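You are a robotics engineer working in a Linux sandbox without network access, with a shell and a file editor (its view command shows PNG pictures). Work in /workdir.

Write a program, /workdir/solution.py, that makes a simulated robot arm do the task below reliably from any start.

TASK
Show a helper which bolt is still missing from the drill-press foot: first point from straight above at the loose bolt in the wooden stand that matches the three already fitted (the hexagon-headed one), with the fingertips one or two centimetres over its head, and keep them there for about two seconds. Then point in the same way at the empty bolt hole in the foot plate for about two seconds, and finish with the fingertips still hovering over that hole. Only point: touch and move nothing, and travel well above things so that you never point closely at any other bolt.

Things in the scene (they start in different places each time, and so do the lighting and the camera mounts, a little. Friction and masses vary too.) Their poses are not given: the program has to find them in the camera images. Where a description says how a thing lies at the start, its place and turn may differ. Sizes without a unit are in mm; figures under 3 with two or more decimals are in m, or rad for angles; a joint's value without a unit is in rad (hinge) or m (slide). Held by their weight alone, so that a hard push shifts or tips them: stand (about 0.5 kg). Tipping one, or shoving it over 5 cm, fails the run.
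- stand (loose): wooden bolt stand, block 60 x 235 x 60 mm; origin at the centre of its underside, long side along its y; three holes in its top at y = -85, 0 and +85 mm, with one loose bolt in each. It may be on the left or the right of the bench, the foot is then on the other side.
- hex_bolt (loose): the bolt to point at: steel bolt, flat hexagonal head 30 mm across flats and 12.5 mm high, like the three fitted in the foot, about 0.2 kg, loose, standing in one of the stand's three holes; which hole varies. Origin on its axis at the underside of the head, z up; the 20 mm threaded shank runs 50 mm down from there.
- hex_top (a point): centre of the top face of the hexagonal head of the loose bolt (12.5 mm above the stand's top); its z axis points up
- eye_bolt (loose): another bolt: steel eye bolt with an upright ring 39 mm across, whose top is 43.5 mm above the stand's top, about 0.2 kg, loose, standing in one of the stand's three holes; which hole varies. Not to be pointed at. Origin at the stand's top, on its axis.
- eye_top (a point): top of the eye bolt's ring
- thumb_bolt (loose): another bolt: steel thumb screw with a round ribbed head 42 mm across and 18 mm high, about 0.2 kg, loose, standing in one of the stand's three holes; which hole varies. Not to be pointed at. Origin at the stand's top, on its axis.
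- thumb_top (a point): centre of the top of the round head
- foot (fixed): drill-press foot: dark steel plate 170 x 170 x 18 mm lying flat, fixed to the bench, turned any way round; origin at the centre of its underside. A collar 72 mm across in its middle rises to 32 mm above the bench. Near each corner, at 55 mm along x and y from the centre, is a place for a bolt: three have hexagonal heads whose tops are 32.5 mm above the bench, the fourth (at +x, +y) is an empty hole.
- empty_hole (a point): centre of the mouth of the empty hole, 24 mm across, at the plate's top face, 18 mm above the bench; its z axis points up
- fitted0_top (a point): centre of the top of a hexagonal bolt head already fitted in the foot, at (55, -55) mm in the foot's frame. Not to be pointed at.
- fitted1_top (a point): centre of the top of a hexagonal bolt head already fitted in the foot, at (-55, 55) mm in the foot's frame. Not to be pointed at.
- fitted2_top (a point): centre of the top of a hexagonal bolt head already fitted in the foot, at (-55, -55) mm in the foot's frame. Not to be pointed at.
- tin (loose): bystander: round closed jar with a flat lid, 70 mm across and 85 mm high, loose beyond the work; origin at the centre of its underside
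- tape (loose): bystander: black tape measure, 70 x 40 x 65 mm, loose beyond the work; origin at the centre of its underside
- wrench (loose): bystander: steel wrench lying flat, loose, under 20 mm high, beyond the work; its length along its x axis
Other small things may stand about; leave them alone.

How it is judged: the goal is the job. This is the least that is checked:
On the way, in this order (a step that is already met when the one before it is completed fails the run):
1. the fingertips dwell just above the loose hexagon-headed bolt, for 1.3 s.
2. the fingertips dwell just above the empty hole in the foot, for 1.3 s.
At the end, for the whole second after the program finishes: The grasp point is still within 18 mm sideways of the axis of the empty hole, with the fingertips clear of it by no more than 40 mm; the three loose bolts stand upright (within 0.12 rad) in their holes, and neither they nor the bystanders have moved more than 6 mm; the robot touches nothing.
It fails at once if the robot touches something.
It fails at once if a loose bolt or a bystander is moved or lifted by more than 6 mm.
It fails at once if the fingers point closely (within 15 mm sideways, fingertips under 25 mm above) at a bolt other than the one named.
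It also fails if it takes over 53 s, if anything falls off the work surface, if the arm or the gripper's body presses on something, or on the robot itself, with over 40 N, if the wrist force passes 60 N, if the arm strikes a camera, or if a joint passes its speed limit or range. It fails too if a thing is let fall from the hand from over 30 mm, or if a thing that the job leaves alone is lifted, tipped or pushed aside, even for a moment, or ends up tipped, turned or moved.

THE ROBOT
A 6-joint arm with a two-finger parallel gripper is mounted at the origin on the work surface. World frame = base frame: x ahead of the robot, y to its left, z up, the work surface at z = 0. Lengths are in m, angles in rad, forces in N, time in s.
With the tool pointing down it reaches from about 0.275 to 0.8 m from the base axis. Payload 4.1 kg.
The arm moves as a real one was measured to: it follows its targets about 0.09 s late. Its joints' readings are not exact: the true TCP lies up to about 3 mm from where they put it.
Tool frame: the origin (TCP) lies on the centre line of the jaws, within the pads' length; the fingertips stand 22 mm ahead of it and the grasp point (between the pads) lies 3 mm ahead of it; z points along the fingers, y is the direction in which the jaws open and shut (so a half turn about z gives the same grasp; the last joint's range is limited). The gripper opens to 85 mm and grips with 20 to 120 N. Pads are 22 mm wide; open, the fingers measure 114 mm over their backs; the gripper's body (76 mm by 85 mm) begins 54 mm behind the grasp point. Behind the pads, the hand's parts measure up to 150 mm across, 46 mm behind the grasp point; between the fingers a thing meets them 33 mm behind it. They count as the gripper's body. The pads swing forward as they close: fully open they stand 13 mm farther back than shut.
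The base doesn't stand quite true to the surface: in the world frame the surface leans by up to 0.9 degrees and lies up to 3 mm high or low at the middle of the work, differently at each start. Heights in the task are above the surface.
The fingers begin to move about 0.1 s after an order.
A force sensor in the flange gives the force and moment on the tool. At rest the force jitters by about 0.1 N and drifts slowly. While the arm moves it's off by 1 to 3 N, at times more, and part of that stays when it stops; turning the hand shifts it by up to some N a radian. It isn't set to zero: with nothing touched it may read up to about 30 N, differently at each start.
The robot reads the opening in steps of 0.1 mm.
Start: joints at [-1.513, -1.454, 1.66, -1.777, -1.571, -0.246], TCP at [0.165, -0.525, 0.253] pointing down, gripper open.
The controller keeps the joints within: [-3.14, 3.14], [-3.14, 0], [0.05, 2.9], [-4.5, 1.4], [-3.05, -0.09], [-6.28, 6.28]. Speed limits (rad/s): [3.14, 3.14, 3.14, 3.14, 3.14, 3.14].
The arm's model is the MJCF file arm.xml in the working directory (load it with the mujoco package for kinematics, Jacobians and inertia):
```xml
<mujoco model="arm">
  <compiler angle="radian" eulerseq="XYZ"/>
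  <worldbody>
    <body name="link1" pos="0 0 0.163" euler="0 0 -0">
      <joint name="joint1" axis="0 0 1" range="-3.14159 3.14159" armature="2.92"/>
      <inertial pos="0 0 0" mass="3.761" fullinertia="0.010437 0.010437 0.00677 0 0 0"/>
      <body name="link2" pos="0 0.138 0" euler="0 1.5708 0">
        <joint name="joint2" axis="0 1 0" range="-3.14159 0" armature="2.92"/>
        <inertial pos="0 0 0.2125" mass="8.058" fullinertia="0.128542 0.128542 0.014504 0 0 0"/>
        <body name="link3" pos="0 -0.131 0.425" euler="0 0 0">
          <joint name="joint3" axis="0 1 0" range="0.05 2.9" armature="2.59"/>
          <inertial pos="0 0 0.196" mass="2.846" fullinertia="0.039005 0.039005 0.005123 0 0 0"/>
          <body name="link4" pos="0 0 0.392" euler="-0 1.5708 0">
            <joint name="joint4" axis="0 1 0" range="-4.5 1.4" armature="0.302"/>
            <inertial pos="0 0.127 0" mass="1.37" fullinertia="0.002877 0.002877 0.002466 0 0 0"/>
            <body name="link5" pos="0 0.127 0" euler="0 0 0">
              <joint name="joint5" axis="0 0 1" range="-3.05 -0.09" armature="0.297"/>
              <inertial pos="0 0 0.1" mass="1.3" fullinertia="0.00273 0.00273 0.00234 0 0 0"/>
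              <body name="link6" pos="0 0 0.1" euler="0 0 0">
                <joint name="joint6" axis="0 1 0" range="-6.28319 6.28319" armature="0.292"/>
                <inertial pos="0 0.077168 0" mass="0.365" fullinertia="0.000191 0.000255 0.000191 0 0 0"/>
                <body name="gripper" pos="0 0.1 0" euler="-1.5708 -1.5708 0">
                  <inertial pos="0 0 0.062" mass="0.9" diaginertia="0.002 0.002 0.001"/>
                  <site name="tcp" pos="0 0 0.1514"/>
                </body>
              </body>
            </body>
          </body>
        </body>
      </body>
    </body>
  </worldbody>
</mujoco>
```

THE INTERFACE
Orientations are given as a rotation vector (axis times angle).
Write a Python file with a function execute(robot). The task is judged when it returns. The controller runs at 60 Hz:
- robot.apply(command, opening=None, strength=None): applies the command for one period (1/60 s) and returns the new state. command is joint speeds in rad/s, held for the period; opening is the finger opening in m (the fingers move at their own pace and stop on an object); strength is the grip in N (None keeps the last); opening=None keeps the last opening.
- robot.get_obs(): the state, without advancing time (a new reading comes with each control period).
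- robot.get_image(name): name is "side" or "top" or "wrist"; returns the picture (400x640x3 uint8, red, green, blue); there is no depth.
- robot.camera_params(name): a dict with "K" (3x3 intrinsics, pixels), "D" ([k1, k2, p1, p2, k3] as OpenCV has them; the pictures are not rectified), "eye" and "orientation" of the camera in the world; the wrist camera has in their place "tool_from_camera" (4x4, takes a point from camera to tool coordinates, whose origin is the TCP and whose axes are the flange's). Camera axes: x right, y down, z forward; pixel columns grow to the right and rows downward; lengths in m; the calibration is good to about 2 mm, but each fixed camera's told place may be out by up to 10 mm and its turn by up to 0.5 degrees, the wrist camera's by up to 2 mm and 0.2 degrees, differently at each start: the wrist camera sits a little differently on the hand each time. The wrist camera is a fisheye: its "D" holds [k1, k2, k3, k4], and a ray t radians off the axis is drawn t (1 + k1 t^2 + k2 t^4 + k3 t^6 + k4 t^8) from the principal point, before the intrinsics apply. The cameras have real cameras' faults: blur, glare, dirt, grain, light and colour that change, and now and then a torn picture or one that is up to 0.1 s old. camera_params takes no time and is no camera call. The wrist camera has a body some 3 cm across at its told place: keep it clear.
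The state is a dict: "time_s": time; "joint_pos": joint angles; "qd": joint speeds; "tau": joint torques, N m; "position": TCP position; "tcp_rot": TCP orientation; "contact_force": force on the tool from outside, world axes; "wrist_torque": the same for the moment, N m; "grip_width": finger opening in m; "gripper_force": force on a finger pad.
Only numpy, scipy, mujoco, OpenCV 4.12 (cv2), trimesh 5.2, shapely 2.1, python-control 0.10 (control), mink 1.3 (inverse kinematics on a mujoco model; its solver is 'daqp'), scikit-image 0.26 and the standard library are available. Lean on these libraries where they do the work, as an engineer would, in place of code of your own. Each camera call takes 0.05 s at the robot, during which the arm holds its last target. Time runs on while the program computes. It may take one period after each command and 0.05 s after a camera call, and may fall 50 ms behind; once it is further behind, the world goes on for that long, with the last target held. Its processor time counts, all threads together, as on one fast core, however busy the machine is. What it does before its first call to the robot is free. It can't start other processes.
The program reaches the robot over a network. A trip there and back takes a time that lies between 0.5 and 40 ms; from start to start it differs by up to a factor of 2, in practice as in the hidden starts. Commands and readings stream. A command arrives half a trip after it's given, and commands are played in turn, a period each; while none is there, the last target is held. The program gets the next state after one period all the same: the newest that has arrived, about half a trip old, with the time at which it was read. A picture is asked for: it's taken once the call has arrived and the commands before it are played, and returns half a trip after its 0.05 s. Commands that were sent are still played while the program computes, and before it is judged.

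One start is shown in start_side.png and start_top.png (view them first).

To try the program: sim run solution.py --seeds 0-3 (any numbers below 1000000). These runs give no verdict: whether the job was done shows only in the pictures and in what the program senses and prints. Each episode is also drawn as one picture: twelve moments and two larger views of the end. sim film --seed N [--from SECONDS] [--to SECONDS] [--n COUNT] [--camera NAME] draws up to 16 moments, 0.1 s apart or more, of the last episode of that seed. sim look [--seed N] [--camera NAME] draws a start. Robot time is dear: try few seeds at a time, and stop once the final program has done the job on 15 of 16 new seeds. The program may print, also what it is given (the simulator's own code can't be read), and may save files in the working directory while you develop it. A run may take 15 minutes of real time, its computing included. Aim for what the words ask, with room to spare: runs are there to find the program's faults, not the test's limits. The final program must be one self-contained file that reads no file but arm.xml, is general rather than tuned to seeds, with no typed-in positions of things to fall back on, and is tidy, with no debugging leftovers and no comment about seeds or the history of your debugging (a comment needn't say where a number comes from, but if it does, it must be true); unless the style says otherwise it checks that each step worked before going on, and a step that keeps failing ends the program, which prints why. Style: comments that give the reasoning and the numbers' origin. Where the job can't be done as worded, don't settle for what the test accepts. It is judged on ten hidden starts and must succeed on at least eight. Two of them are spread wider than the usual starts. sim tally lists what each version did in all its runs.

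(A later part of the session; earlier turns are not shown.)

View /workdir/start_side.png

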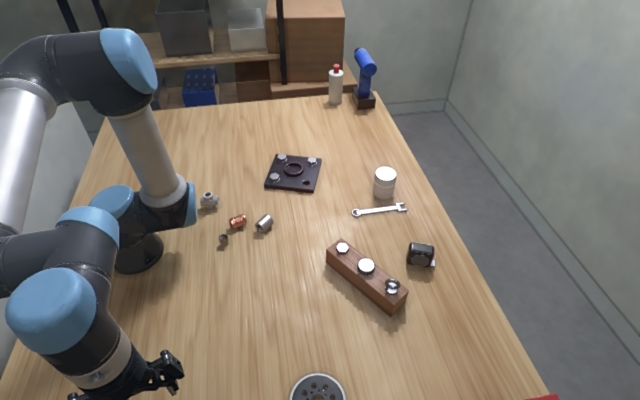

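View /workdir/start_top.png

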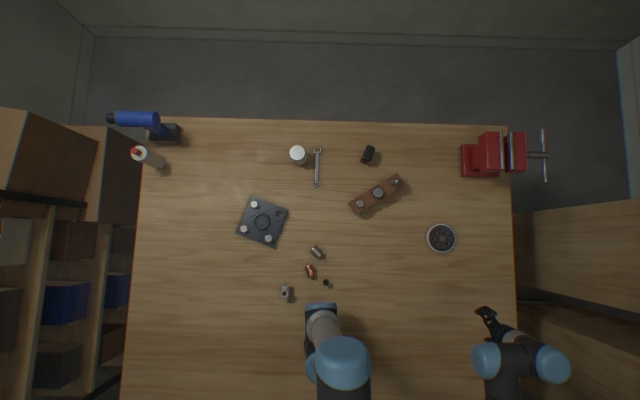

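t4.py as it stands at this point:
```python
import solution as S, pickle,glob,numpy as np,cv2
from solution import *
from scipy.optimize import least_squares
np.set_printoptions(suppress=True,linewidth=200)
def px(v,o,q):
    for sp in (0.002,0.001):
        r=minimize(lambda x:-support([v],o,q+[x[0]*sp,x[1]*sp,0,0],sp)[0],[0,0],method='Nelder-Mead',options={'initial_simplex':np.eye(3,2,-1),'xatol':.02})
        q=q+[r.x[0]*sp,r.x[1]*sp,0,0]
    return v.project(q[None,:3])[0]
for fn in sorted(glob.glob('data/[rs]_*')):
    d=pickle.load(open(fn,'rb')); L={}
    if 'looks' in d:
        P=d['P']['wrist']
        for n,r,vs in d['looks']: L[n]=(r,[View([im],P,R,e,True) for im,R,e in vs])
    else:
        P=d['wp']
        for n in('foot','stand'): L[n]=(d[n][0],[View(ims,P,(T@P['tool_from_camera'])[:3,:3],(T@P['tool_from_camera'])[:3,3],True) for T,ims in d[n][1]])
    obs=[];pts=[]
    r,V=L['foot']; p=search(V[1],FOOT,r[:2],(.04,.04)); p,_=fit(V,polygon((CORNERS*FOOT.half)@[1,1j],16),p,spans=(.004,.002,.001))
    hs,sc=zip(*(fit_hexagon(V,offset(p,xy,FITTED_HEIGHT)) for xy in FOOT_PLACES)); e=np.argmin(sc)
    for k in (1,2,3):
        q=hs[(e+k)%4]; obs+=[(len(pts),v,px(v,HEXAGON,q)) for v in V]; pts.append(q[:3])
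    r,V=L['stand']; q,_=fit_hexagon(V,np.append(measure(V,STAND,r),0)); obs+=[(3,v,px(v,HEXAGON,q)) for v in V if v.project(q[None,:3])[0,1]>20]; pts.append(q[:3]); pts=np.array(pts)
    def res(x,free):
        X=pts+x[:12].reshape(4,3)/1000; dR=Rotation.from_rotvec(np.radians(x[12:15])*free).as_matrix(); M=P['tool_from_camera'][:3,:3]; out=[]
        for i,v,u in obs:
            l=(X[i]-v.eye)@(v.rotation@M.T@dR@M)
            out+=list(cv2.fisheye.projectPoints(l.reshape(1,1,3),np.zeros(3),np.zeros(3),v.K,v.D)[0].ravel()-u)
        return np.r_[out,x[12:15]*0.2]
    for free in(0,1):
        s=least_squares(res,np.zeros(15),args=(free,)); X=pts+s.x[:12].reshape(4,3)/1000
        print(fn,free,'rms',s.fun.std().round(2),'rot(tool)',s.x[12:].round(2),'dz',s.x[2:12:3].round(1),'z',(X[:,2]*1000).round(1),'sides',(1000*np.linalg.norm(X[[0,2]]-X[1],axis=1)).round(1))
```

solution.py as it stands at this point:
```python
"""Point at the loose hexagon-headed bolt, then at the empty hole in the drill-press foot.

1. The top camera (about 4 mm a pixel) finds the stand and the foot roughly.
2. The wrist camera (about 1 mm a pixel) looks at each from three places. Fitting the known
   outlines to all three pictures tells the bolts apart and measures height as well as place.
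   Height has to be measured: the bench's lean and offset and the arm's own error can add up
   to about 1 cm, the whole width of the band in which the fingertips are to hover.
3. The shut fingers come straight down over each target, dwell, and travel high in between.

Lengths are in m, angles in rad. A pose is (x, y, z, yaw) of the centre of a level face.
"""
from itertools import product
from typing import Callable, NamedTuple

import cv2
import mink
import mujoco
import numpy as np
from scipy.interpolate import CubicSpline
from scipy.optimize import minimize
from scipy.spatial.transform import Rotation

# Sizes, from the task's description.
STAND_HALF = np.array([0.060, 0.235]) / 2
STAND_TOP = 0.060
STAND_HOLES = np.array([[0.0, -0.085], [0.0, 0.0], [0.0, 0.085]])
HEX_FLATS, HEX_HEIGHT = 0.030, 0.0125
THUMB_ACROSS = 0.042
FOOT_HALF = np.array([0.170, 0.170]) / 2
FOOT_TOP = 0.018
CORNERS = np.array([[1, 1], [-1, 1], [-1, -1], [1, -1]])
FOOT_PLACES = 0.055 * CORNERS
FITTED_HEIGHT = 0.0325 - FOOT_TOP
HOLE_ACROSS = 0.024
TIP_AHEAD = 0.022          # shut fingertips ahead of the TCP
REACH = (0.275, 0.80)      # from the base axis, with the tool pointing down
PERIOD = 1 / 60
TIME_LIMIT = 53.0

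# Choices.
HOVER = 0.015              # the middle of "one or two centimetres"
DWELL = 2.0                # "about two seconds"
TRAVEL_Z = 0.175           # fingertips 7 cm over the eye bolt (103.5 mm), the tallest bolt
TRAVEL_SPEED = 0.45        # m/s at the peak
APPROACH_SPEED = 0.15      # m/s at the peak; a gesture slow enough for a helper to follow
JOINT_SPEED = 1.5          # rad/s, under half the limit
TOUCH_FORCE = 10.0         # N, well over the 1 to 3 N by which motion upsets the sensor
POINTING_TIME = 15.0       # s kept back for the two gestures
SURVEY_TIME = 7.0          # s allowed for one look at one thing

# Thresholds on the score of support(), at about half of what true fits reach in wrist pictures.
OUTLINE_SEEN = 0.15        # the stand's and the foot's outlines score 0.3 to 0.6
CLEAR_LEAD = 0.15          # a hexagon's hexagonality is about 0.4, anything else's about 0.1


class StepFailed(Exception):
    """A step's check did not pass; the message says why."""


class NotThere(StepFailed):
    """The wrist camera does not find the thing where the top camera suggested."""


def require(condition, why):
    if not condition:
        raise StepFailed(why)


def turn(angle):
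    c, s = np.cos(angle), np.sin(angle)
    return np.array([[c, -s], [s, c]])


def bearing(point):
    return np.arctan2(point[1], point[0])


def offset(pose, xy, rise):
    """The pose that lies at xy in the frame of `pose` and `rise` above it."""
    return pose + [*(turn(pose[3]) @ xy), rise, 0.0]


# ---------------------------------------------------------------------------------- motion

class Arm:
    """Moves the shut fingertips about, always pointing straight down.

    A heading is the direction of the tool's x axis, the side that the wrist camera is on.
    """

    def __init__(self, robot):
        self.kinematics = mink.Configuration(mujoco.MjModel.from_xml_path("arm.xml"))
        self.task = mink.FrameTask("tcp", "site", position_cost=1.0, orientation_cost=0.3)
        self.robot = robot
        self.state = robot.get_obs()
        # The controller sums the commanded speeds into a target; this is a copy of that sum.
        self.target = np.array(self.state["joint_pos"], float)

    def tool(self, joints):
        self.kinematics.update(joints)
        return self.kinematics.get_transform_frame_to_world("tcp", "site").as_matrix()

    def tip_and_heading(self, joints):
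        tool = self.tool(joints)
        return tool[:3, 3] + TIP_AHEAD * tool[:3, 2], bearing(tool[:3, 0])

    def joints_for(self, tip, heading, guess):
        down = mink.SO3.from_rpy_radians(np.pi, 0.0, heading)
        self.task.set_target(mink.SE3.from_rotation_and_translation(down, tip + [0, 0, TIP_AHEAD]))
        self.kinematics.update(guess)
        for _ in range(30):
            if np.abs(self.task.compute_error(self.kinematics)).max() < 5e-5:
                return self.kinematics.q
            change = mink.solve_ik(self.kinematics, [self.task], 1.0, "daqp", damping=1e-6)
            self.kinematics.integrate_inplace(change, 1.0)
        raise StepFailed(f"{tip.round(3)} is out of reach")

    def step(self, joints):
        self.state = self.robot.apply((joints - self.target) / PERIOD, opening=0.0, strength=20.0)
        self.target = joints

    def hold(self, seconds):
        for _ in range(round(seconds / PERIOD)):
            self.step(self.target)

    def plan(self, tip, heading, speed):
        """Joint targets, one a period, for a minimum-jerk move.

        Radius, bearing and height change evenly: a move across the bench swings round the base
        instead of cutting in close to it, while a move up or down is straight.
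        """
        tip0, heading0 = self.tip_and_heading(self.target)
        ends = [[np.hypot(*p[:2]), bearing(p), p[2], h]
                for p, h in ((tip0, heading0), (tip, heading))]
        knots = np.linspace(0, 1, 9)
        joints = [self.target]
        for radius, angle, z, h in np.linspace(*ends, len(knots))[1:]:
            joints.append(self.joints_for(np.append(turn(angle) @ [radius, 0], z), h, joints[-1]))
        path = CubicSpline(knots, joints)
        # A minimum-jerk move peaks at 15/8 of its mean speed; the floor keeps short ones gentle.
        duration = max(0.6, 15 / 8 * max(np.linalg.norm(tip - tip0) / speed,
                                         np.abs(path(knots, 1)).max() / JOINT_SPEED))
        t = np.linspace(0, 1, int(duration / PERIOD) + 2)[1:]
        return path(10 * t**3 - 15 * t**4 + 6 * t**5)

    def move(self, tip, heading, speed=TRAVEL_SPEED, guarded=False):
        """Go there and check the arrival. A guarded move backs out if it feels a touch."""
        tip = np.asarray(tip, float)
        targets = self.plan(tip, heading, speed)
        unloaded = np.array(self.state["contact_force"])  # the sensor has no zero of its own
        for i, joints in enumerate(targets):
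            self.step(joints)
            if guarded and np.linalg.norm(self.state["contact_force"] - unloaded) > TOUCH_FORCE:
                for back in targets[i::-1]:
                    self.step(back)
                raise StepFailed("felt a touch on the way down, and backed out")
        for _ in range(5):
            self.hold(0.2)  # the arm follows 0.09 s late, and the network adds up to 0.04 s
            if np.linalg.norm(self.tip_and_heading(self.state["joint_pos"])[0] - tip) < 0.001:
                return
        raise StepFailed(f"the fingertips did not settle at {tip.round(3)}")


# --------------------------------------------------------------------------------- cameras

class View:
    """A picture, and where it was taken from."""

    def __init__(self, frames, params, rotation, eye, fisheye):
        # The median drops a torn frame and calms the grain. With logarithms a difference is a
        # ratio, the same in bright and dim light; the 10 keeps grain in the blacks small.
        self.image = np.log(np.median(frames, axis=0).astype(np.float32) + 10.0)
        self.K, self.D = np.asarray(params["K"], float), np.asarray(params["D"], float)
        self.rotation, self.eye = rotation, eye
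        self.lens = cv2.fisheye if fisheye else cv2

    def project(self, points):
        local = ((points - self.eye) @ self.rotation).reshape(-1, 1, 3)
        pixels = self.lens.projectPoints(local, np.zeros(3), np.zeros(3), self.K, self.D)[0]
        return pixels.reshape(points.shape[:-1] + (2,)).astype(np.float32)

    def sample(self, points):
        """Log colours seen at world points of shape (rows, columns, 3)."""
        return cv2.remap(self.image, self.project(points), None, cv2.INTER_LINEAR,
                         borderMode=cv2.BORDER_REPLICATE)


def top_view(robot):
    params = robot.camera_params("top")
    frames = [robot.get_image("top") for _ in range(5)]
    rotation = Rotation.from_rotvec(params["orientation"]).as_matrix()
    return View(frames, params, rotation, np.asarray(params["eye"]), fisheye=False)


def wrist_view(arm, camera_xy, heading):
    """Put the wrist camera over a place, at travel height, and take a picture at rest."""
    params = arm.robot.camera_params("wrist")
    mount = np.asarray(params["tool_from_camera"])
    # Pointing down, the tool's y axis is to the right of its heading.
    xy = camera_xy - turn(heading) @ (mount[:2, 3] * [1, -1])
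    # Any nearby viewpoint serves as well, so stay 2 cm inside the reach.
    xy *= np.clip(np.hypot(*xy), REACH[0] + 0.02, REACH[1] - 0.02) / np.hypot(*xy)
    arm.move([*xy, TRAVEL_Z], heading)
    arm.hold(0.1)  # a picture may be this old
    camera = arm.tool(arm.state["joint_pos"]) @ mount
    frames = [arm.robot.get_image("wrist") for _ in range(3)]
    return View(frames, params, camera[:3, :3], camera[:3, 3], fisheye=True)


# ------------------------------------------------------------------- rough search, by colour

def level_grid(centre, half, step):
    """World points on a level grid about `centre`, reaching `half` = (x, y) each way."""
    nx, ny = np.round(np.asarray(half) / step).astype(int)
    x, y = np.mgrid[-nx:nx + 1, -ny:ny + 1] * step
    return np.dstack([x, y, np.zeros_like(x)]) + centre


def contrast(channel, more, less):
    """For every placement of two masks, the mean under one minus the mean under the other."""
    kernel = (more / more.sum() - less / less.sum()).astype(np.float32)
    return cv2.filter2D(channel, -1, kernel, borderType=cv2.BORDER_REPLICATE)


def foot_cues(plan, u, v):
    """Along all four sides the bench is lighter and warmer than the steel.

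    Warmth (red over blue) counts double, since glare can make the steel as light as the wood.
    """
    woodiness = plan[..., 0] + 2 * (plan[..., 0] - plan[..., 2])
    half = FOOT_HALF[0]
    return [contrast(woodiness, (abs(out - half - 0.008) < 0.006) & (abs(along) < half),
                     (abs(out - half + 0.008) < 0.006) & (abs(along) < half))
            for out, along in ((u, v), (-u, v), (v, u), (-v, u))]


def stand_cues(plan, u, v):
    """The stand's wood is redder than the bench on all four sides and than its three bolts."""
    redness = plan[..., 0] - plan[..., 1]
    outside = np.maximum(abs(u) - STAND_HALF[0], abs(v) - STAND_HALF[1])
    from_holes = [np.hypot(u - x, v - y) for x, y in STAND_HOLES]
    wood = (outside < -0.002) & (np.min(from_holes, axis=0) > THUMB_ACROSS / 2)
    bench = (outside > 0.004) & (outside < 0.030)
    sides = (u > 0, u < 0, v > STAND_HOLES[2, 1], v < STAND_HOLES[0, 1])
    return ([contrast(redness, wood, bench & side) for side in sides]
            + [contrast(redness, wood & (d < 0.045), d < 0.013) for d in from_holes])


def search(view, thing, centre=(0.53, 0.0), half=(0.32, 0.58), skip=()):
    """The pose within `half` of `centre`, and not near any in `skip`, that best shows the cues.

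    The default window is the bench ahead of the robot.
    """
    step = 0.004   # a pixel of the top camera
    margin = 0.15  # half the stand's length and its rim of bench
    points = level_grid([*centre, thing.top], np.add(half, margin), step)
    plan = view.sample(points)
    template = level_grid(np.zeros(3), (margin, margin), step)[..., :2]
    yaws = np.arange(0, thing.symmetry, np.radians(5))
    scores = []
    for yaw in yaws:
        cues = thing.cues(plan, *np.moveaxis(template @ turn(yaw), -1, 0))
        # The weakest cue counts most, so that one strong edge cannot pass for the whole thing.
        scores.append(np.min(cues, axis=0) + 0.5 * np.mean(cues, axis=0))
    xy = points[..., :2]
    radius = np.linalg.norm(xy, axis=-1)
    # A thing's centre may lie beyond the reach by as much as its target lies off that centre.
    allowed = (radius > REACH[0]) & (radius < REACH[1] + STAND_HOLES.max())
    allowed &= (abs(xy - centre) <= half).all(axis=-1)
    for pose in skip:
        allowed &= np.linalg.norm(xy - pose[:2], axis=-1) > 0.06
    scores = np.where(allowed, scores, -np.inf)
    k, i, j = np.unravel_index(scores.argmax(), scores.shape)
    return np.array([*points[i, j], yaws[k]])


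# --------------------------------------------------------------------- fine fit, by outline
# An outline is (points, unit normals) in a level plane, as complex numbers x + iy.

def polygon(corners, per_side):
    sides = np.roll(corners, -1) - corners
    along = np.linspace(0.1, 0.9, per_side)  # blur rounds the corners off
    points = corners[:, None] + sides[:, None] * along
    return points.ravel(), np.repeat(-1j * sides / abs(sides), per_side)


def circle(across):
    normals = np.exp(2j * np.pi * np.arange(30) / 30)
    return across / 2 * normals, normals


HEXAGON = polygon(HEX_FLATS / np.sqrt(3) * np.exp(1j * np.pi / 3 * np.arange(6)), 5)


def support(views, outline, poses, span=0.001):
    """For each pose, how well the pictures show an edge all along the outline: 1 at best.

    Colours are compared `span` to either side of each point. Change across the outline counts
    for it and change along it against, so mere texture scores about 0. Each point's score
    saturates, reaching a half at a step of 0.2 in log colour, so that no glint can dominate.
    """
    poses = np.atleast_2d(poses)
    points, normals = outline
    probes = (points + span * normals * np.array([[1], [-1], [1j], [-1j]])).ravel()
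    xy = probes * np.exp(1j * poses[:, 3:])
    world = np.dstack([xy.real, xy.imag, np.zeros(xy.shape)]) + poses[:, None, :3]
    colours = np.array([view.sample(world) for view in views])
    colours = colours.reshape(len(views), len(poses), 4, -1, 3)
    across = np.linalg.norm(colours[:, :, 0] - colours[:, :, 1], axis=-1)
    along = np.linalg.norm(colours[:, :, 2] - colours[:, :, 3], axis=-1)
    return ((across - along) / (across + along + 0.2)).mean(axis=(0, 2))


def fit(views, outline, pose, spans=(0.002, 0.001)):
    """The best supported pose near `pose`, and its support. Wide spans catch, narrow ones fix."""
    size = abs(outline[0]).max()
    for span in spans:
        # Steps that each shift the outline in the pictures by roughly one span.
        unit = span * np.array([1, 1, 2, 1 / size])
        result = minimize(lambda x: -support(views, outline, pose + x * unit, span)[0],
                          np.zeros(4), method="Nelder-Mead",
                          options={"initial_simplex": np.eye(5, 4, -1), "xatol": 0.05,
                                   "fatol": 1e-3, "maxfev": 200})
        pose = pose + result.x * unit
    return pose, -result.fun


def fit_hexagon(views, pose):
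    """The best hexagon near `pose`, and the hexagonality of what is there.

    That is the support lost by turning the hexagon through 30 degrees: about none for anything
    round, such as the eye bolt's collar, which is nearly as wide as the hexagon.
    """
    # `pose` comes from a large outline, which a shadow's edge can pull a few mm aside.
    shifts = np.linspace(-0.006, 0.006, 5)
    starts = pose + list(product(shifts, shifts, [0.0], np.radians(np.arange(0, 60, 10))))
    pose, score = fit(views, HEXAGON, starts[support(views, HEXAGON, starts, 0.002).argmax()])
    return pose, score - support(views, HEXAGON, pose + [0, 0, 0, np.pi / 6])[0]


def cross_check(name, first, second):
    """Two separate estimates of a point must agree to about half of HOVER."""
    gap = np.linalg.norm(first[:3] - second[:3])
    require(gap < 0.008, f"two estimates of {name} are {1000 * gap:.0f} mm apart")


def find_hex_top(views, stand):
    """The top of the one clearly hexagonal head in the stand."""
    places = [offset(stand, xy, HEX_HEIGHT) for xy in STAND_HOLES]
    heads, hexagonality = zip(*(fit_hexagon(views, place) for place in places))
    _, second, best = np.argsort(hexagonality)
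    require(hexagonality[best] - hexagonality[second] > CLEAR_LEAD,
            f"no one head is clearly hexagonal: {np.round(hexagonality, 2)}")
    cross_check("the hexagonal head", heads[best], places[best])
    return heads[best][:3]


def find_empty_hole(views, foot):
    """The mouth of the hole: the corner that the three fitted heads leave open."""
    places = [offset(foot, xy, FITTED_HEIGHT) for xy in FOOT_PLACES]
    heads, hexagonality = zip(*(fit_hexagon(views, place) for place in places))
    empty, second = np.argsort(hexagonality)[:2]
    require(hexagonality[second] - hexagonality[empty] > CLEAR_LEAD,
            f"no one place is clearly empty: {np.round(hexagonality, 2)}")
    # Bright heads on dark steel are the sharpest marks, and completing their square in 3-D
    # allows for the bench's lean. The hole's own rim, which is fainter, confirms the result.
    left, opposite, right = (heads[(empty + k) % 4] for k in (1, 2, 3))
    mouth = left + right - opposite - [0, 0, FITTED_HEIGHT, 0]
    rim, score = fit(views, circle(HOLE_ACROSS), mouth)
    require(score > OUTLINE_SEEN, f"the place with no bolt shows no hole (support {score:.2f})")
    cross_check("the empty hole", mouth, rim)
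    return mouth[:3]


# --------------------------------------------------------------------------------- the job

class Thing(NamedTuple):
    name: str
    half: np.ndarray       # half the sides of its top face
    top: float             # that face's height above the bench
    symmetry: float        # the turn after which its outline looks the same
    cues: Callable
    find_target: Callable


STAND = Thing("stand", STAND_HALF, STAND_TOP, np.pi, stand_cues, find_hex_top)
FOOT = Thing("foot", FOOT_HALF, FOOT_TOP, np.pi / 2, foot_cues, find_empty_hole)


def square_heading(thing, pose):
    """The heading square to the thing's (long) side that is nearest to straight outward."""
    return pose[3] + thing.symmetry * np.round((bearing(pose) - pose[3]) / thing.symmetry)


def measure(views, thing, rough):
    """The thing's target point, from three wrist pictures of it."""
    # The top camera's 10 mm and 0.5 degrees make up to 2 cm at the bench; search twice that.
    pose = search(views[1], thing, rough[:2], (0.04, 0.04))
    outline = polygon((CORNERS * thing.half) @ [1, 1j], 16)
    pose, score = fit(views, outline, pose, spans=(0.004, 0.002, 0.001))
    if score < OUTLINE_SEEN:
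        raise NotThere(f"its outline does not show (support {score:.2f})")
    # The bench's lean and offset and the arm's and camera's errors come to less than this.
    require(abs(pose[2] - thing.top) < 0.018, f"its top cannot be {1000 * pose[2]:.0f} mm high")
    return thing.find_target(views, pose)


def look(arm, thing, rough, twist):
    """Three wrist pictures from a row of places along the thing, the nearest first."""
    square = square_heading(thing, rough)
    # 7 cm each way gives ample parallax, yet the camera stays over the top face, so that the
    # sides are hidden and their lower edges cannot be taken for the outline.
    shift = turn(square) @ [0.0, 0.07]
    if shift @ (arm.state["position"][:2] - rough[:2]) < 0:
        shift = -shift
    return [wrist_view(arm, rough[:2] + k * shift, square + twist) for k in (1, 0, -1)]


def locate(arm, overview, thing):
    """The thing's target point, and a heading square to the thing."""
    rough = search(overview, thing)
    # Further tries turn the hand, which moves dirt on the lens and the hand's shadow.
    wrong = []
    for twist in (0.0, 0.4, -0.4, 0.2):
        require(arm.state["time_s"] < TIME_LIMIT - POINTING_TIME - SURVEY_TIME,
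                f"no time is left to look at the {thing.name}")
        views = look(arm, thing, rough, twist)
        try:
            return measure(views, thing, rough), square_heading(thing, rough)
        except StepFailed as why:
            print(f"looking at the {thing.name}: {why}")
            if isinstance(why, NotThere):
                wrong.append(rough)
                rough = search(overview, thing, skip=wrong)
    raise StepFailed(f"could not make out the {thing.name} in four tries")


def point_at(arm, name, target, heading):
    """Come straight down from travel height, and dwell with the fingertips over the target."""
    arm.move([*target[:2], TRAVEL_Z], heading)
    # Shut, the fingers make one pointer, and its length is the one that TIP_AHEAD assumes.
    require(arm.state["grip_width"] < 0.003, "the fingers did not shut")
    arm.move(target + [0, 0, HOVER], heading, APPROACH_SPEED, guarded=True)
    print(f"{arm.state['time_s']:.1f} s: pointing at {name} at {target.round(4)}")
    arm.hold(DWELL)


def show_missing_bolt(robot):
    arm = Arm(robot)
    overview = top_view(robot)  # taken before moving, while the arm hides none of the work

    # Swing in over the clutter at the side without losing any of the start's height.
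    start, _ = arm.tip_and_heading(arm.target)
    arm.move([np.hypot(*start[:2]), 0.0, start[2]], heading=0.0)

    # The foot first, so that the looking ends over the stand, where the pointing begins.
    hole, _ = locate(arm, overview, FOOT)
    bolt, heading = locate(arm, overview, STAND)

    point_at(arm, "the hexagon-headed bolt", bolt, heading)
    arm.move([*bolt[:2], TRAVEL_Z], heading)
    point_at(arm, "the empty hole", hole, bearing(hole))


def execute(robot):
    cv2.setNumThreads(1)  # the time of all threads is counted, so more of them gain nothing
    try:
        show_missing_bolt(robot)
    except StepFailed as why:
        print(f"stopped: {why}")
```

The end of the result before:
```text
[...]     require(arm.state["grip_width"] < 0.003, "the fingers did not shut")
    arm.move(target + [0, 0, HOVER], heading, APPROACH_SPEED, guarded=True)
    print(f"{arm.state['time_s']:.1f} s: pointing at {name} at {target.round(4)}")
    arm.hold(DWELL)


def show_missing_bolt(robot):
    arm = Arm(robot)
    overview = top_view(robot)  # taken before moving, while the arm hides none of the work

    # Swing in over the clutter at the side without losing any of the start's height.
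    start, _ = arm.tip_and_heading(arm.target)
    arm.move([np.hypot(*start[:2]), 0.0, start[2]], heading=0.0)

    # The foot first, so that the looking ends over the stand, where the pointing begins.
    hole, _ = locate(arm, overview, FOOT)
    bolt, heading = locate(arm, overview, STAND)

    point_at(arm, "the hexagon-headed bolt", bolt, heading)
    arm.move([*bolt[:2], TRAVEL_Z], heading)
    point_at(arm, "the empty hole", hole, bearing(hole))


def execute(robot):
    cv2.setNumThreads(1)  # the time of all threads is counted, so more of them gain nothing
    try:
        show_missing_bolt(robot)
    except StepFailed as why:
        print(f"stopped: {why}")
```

```bash
cd /workdir; python - <<'E'
s=open('solution.py').read()
def rep(a,b):
    global s
    assert s.count(a)==1,a
    s=s.replace(a,b)
rep('from itertools','from copy import copy\nfrom itertools')
rep('''    def project(self''','''    def turned(self, angle):
        """The same picture, supposing that the camera was turned about the vertical."""
        view = copy(self)
        view.rotation = Rotation.from_rotvec([0, 0, angle]).as_matrix() @ self.rotation
        return view

    def project(self''')
rep('''def fit_hexagon(''','''def align(views, outline, pose):
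    """Correct the views for the hand's true heading; return them, the pose and its support.

    In wrist pictures the camera proved to be turned about 1 degree round the tool's axis from
    what the readings say. That sets the outer views over 2 mm apart and smears every fit, so
    the turn is measured: it is the one at which all views agree best on the outline.
    """
    trials = []
    for angle in np.radians(np.linspace(-2, 2, 11)):
        turned = [view.turned(angle) for view in views]
        trials.append((turned, *fit(turned, outline, pose + [0, 0, 0, angle])))
    return max(trials, key=lambda trial: trial[2])


def fit_hexagon(''')
rep('''    pose, score = fit(views, outline, pose, spans=(0.004, 0.002, 0.001))
''','''    pose, _ = fit(views, outline, pose, spans=(0.004, 0.002))
    views, pose, score = align(views, outline, pose)
''')
rep('''    # Bright heads on dark steel are the sharpest marks, and completing their square in 3-D
    # allows for the bench's lean. The hole's own rim, which is fainter, confirms the result.
''','''    # Bright heads on dark steel are the sharpest marks, so the hole is placed by completing
    # their square. Its own rim, which is fainter, confirms the result.
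''')
rep('''    mouth = left + right - opposite - [0, 0, FITTED_HEIGHT, 0]
''','''    mouth = left + right - opposite
    # Heights are noisier, so average them: the lean adds at most 1.2 mm over the 78 mm to go.
    mouth[2] = (left[2] + right[2]) / 2 - FITTED_HEIGHT
''')
open('solution.py','w').write(s)
E
cat > t5.py <<'E'
import solution as S, pickle,glob,time,numpy as np,cv2
from solution import *
cv2.setNumThreads(1); np.set_printoptions(suppress=True,linewidth=200)
al=S.align; fh=S.fit_hexagon; cc=S.cross_check; out=[]
def a(v,o,p):
    r=al(v,o,p); out.append('roll %.1f outline %.2f hex'%(np.degrees(Rotation.from_matrix(r[0][0].rotation@v[0].rotation.T).as_rotvec()[2]),r[2])); a.v=r[0]; return r
def f(v,p):
    r=fh(v,p); out.append('%.2f'%r[1]); return r
def c(n,x,y):
    if 'hole' in n: out.append('rim %.2f'%support(a.v,circle(.024),y)[0])
    out.append(((x-y)[:3]*1000).round(1)); cc(n,x,y)
S.align,S.fit_hexagon,S.cross_check=a,f,c
for fn in sorted(glob.glob('data/[rs]_*')):
    d=pickle.load(open(fn,'rb')); L={}
    if 'looks' in d:
        P=d['P']['wrist']
        for n,r,vs in d['looks']: L[n]=(r,[View([im],P,R,e,True) for im,R,e in vs])
    else:
        P=d['wp']
        for n in('foot','stand'): L[n]=(d[n][0],[View(ims,P,(T@P['tool_from_camera'])[:3,:3],(T@P['tool_from_camera'])[:3,3],True) for T,ims in [d[n][1][i] for i in(0,1,3)]])
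    for th in (FOOT,STAND):
        out.clear(); t=time.process_time()
        try: r=(measure(L[th.name][1],th,L[th.name][0])*1000).round(1)
        except StepFailed as e: r=e
        print(fn,th.name,r,*out,'%.1fs'%(time.process_time()-t))
E
python t5.py
```

```text
data/r_4044114.pkl foot [ 543.3 -184.1   15.6] roll 1.2 outline 0.66 hex 0.47 0.51 0.05 0.49 rim 0.27 [ 0.5 -1.3 -0.9] 0.4s
data/r_4044114.pkl stand [566.2 150.9  72.1] roll 1.2 outline 0.40 hex 0.06 0.51 0.05 [-0.7 -0.1 -1.3] 0.6s
data/r_4152402.pkl foot [ 594.9 -290.2   20.7] roll 1.2 outline 0.64 hex 0.52 0.53 0.48 0.04 rim 0.36 [-0.3 -0.1 -2.8] 0.5s
data/r_4152402.pkl stand [407.2 315.5  65.6] roll 0.8 outline 0.48 hex 0.05 0.06 0.59 [-0.7  1.1 -3. ] 0.6s
data/r_4332802.pkl foot [ 652.6 -220.4   18.7] roll 1.2 outline 0.62 hex 0.50 0.51 0.50 0.03 rim 0.36 [ 1.1 -0.9 -2.2] 0.5s
data/r_4332802.pkl stand [517.1 163.8  69.8] roll 1.2 outline 0.50 hex 0.59 -0.02 0.07 [-0.4  0.2 -1. ] 0.6s
data/r_4430573.pkl foot [ 565.6 -275.2   20.7] roll 1.2 outline 0.61 hex 0.54 0.52 0.05 0.54 rim 0.43 [-0.6 -0.1 -0.7] 0.5s
data/r_4430573.pkl stand [660.5 216.5  70.4] roll 1.2 outline 0.40 hex 0.53 0.05 0.06 [ 0.7  0.7 -3.7] 0.6s
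data/s_3923469.pkl foot [ 440.3 -293.3   14.1] roll 0.8 outline 0.50 hex 0.46 0.46 0.05 0.52 rim 0.44 [ 0.9 -0.5  0.4] 0.5s
data/s_3923469.pkl stand [673.7 187.6  67.5] roll 1.2 outline 0.41 hex 0.44 0.10 0.03 [-0.4  0.4 -1.5] 0.6s
data/s_3977199.pkl foot [652.5  80.5  20. ] roll 0.8 outline 0.53 hex 0.45 0.51 0.02 0.49 rim 0.41 [ 0.1  0.1 -0.1] 0.5s
data/s_3977199.pkl stand [623.  -97.7  70.7] roll 0.8 outline 0.43 hex 0.59 0.06 0.08 [-1.1 -0.2 -0.8] 0.6s
data/s_4122925.pkl foot [545.9 372.1  19.9] roll 0.4 outline 0.56 hex 0.04 0.48 0.48 0.49 rim 0.46 [-0.5 -0.9 -0.5] 0.4s
data/s_4122925.pkl stand [ 523.5 -198.    72.9] roll 1.2 outline 0.42 hex 0.57 0.02 0.10 [ 0.  -0.1 -1.8] 0.6s
data/s_4331725.pkl foot [ 648.6 -155.6   16.3] roll 1.2 outline 0.65 hex 0.51 0.45 0.46 0.05 rim 0.31 [-1.2  0.6 -0.4] 0.5s
data/s_4331725.pkl stand [420.6 348.   71.8] roll 1.2 outline 0.49 hex 0.01 0.58 0.06 [-0.2 -0.1 -1.2] 0.6s
```

```bash
cd /workdir; python - <<'E'
s=open('solution.py').read()
i=s.index('# Thresholds on'); j=s.index('\n\nclass StepFailed')
s=s[:i]+'''# Thresholds on the score of support(), well under what true fits reached in wrist pictures.
OUTLINE_SEEN = 0.2         # the stand's and the foot's outlines score 0.4 to 0.7
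RIM_SEEN = 0.12            # the empty hole's rim scores 0.25 to 0.5
CLEAR_LEAD = 0.15          # a hexagon's hexagonality is about 0.5, anything else's up to 0.1
'''+s[j:]
s=s.replace('require(score > OUTLINE_SEEN, f"the place','require(score > RIM_SEEN, f"the place')
open('solution.py','w').write(s)
E
cat > t6.py <<'E'
import solution as S,pickle,glob
from solution import *
d=pickle.load(open(glob.glob('data/probe*')[0],'rb')); rng=np.random.default_rng(0)
class R:
    def __init__(s): s.q=d['obs']['joint_pos'].copy(); s.t=0; s.Q=[]; s.V=0; s.a=None
    def get_obs(s): return dict(joint_pos=s.q.copy(),time_s=s.t,contact_force=np.zeros(3),grip_width=0,position=s.a.tool(s.q)[:3,3] if s.a else None)
    def apply(s,v,**k): s.q=s.q+v/60; s.t+=1/60; s.Q.append(s.q); s.V=max(s.V,abs(v).max()); return s.get_obs()
    def camera_params(s,n): return d[n][0]
    def get_image(s,n): s.t+=.08; return np.zeros((4,4,3))
Q=[];T=[];V=[]
for k in range(120):
    sg=rng.choice([-1,1]); P={}
    for n,g,z in(('foot',sg,.018),('stand',-sg,.06)):
        P[n]=np.array([*(turn(g*rng.uniform(.1,.85))@[rng.uniform(.37,.74),0]),z,rng.uniform(0,np.pi)])
    S.search=lambda v,t,**k:P[t.name]; S.measure=lambda v,t,r:offset(r,(FOOT_PLACES if t.name=='foot' else STAND_HOLES)[rng.integers(3)],0)[:3]
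    S.print=lambda m:print(m,P) if 'stop' in m else None
    r=R(); r.a=Arm(r); S.execute(r); Q+=r.Q; T.append(r.t); V.append(r.V)
print(np.min(Q,0).round(2),np.max(Q,0).round(2),max(T),max(V))
E
python t6.py
cat solution.py tail.py > dev.py; cat >> dev.py <<'E'
_s=search; _n={'s':0,'m':0}
def search(view,thing,*a,**k):
    r=_s(view,thing,*a,**k)
    if thing.name=='stand' and not a and not k: r=_s(view,thing,skip=[r]); print('injected wrong place',r.round(2))
    return r
_m2=measure
def measure(v,t,r):
    if t.name=='foot' and not _n['m']: _n['m']=1; raise StepFailed('injected')
    return _m2(v,t,r)
E
sim run dev.py --seeds 24,41
```

```text
[-1.51 -2.12  0.73 -2.37 -1.57 -1.92] [ 0.79 -0.69  2.59 -1.57 -1.57  1.49] 27.639999999999674 1.4975401980601655
seed 24: ran (36.23 s, 5.68 s of it while the program computed)
  peaks (forces smoothed over 0.04 s; joint_speed as a share of its limit): {'wrist_N': 2.09, 'joint_speed': 0.46}
  printed:
    looking at the foot: injected
       the empty hole hex [0.2, 0.33, 0.04, 0.43] outline [0.51, 0.41, 0.43, 0.42, 0.43, 0.48, 0.45, 0.49, 0.53, 0.52, 0.5, 0.48, 0.35] diff [-1.7 -1.4  2.6]
    injected wrong place [0.27 0.1  0.06 0.52]
    looking at the stand: its outline does not show (support 0.04)
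       the hexagonal head hex [0.07, 0.09, 0.45] outline [0.04, 0.04, 0.02, 0.04, 0.03, 0.03, 0.02, 0.03, 0.03, 0.03, 0.01, 0.02, 0.36, 0.26, 0.25, 0.27, 0.28, 0.3, 0.32, 0.36, 0.37, 0.36, 0.33, 0.3] diff [-0.1  0.  -0.5]
    26.1 s: pointing at the hexagon-headed bolt at [ 0.483  -0.1873  0.0674]
    32.8 s: pointing at the empty hole at [0.4252 0.2012 0.0194]
    4034333
seed 41: ran (28.6 s, 3.97 s of it while the program computed)
  peaks (forces smoothed over 0.04 s; joint_speed as a share of its limit): {'wrist_N': 2.45, 'joint_speed': 0.46}
  printed:
    looking at the foot: injected
       the empty hole hex [0.07, 0.53, 0.53, 0.42] outline [0.54, 0.41, 0.41, 0.42, 0.43, 0.46, 0.47, 0.49, 0.5, 0.52, 0.51, 0.49, 0.46] diff [0.1 0.4 0.2]
    injected wrong place [0.53 0.11 0.06 0.  ]
       the hexagonal head hex [0.09, 0.62, 0.05] outline [0.21, 0.11, 0.14, 0.14, 0.14, 0.15, 0.17, 0.17, 0.2, 0.2, 0.19, 0.17] diff [-0.7 -4.7  1.2]
    19.5 s: pointing at the hexagon-headed bolt at [0.5379 0.0969 0.073 ]
    25.2 s: pointing at the empty hole at [ 0.594  -0.0467  0.0228]
    3880554
seed 24 drawn, picture: /workdir/pics/film_12_24.png
seed 41 drawn, picture: /workdir/pics/film_12_41.png
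2 run
```

```bash
cd /workdir; cat > t7.py <<'E'
from solution import *
import pickle
rows=[]
for k in (4034333,3880554):
    d=pickle.load(open(f'data/r_{k}.pkl','rb')); P=d['P']['wrist']
    for n,r,vs in d['looks'][:2 if k==4034333 else 0]:
        rows.append(np.hstack([cv2.resize(v[0][:240,120:504],(640,400),interpolation=cv2.INTER_CUBIC) for v in vs]))
        V=[View([im],P,R,e,True) for im,R,e in vs]; o=polygon((CORNERS*FOOT.half)@[1,1j],16)
        p=search(V[1],FOOT,r[:2],(.04,.04)); p,_=fit(V,o,p,(.004,.002)); V,p,s=align(V,o,p)
        for xy in FOOT_PLACES:
            q0=offset(p,xy,FITTED_HEIGHT); q,h=fit_hexagon(V,q0); print(((q-q0)[:3]*1000).round(1),round(h,2),[support([v],HEXAGON,q)[0].round(2) for v in V])
    rows.append(np.hstack([d['hover'][0][2],d['hover'][1][2],d['hover'][0][3]]))
cv2.imwrite('m.png',np.vstack(rows)[...,::-1])
E
python t7.py
```

View /workdir/m.png

```text
[-1.5 -1.1  2.4] 0.2 [np.float32(0.55), np.float32(0.19), np.float32(0.11)]
[-1.6 -1.4  1.3] 0.33 [np.float32(0.43), np.float32(0.53), np.float32(0.55)]
[-3.   2.9 -3.2] 0.04 [np.float32(0.12), np.float32(0.12), np.float32(0.15)]
[-1.1 -1.3  1.7] 0.43 [np.float32(0.67), np.float32(0.66), np.float32(0.52)]
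[-7.9 -8.8  2.5] 0.07 [np.float32(0.05), np.float32(0.09), np.float32(0.12)]
[-3.6  0.4  1.5] 0.06 [np.float32(0.01), np.float32(0.06), np.float32(0.0)]
[-6.8  5.7 -1.6] 0.05 [np.float32(0.09), np.float32(0.1), np.float32(-0.0)]
[17.7  9.1 -8.4] 0.04 [np.float32(0.03), np.float32(0.09), np.float32(0.09)]
```

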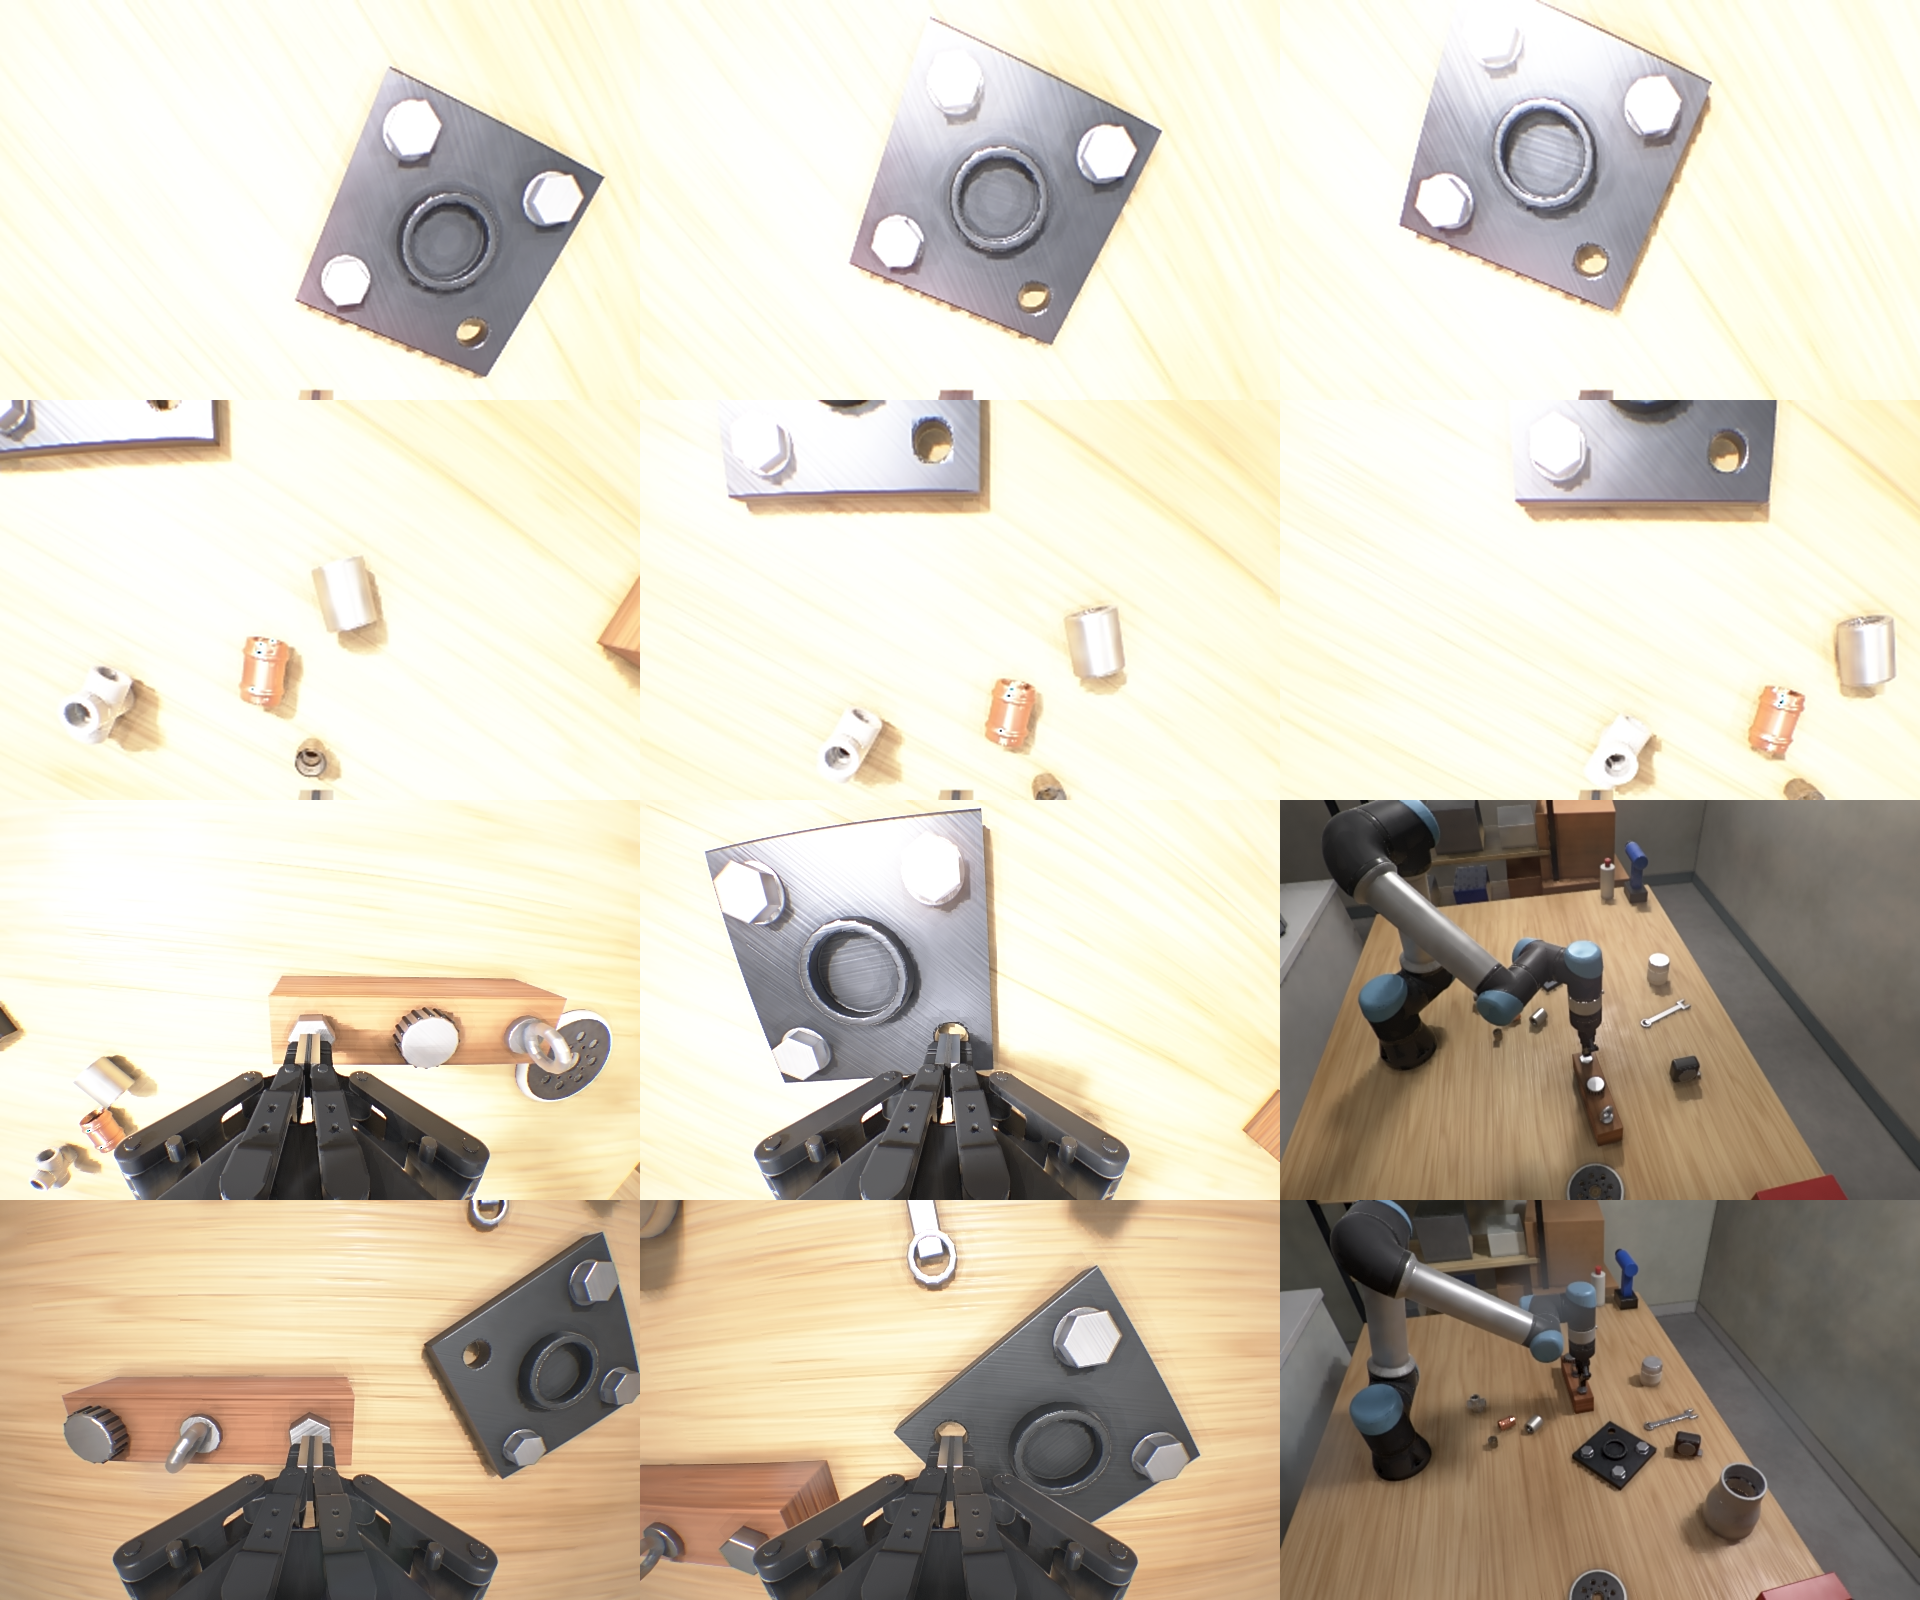

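```bash
cd /workdir; python - <<'E'
s=open('solution.py').read()
def rep(a,b):
    global s
    assert s.count(a)==1,a
    s=s.replace(a,b)
i=s.index('def find_empty_hole'); j=s.index('# ------',i)
s=s[:i]+'''def find_empty_hole(views, foot):
    """The mouth of the hole: the one place that shows a rim and no hexagon.

    Both signs count, because glare can wipe out a fitted head but cannot make a rim.
    """
    places = [offset(foot, xy, 0.0) for xy in FOOT_PLACES]
    rise = np.array([0, 0, FITTED_HEIGHT, 0])
    heads, hexagonality = zip(*(fit_hexagon(views, place + rise) for place in places))
    rims, rim_support = zip(*(fit(views, circle(HOLE_ACROSS), place) for place in places))
    emptiness = np.subtract(rim_support, hexagonality)
    second, empty = np.argsort(emptiness)[-2:]
    require(emptiness[empty] - emptiness[second] > CLEAR_LEAD and rim_support[empty] > RIM_SEEN,
            f"no one place is clearly empty: {np.round(emptiness, 2)}")
    # Three estimates: from the plate's outline, from the rim, and by completing the square of
    # the fitted heads. Their median survives a shadow or glare that spoils any one of them.
    left, opposite, right = (heads[(empty + k) % 4] for k in (1, 2, 3))
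    mouth = np.median([places[empty], rims[empty], left + right - opposite - rise], axis=0)
    cross_check("the empty hole", mouth, rims[empty])
    return mouth[:3]


'''+s[j:]
rep('def look(arm, thing, rough, twist):','def look(arm, thing, rough, aside, twist):')
rep('''    return [wrist_view(arm, rough[:2] + k''','''    middle = offset(np.append(rough[:3], square), [aside, 0.0], 0.0)[:2]
    return [wrist_view(arm, middle + k''')
rep('offset(np.append(rough[:3], square), [aside, 0.0], 0.0)[:2]','rough[:2] + turn(square) @ [aside, 0.0]')
rep('''    # Further tries turn the hand, which moves dirt on the lens and the hand's shadow.
    wrong = []
    for twist in (0.0, 0.4, -0.4, 0.2):''','''    wrong = []
    # Further tries step aside, which moves the glare, and turn the hand, which moves lens dirt.
    for aside, twist in ((0.0, 0.0), (0.04, 0.3), (-0.04, -0.3), (0.02, -0.6)):''')
rep('look(arm, thing, rough, twist)\n','look(arm, thing, rough, aside, twist)\n')
rep('"""Two separate estimates','"""Two estimates')
open('solution.py','w').write(s)
E
cat > t8.py <<'E'
import sys,pickle,glob,numpy as np,cv2
src=open('solution.py').read().replace('along + 0.2)','along + %s)'%sys.argv[1]); exec(src)
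cv2.setNumThreads(1); rng=np.random.default_rng(0)
deg={'none':lambda i:i,'over':lambda i:i*1.35,'veil':lambda i:i*.5+120,'blur':lambda i:cv2.GaussianBlur(i,(0,0),1.5),'dark':lambda i:i*.3+rng.normal(0,3,i.shape)}
E={k:[] for k in deg}
for fn in sorted(glob.glob('data/[rs]_*')):
    d=pickle.load(open(fn,'rb')); L={}
    if 'looks' in d:
        P=d['P']['wrist']
        for n,r,vs in d['looks']: L[n]=(r,vs)
    else:
        P=d['wp']
        for n in('foot','stand'): L[n]=(d[n][0],[(np.median(ims,0),(T@P['tool_from_camera'])[:3,:3],(T@P['tool_from_camera'])[:3,3]) for T,ims in [d[n][1][i] for i in(0,1,3)]])
    for th in (FOOT,STAND):
        if '3880554' in fn and th is STAND: continue
        for k,g in deg.items():
            V=[View([g(im.astype(float)).clip(0,255)],P,R,e,True) for im,R,e in L[th.name][1]]
            try:
                r=measure(V,th,L[th.name][0])
                if k=='none': r0=r
                E[k].append(abs(r-r0)*1000)
            except StepFailed as e: print(sys.argv[1],fn,th.name,k,e)
for k in E: print(sys.argv[1],k,len(E[k]),np.max(E[k],0).round(1))
E
python t8.py 0.2 > a.txt & python t8.py 0.1 > b.txt; wait; cat a.txt b.txt
```

```text
0.2 data/r_4034333.pkl foot over its outline does not show (support 0.05)
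0.2 data/r_4034333.pkl stand over its outline does not show (support 0.19)
0.2 data/r_4044114.pkl stand veil its outline does not show (support 0.05)
0.2 data/r_4044114.pkl stand dark its outline does not show (support 0.19)
0.2 none 19 [0. 0. 0.]
0.2 over 17 [1.  0.8 1.5]
0.2 veil 18 [1.6 0.6 2.9]
0.2 blur 19 [2.7 0.7 2.3]
0.2 dark 18 [1.9 0.9 2.5]
0.1 data/r_4034333.pkl foot over its outline does not show (support 0.06)
0.1 data/r_4034333.pkl stand over no one head is clearly hexagonal: [0.04 0.07 0.03]
0.1 data/r_4044114.pkl stand veil its outline does not show (support 0.07)
0.1 none 19 [0. 0. 0.]
0.1 over 17 [1.8 1.2 5.2]
0.1 veil 18 [2.3 1.3 3.1]
0.1 blur 19 [1.4 0.7 3.3]
0.1 dark 19 [0.6 1.3 2.6]
```

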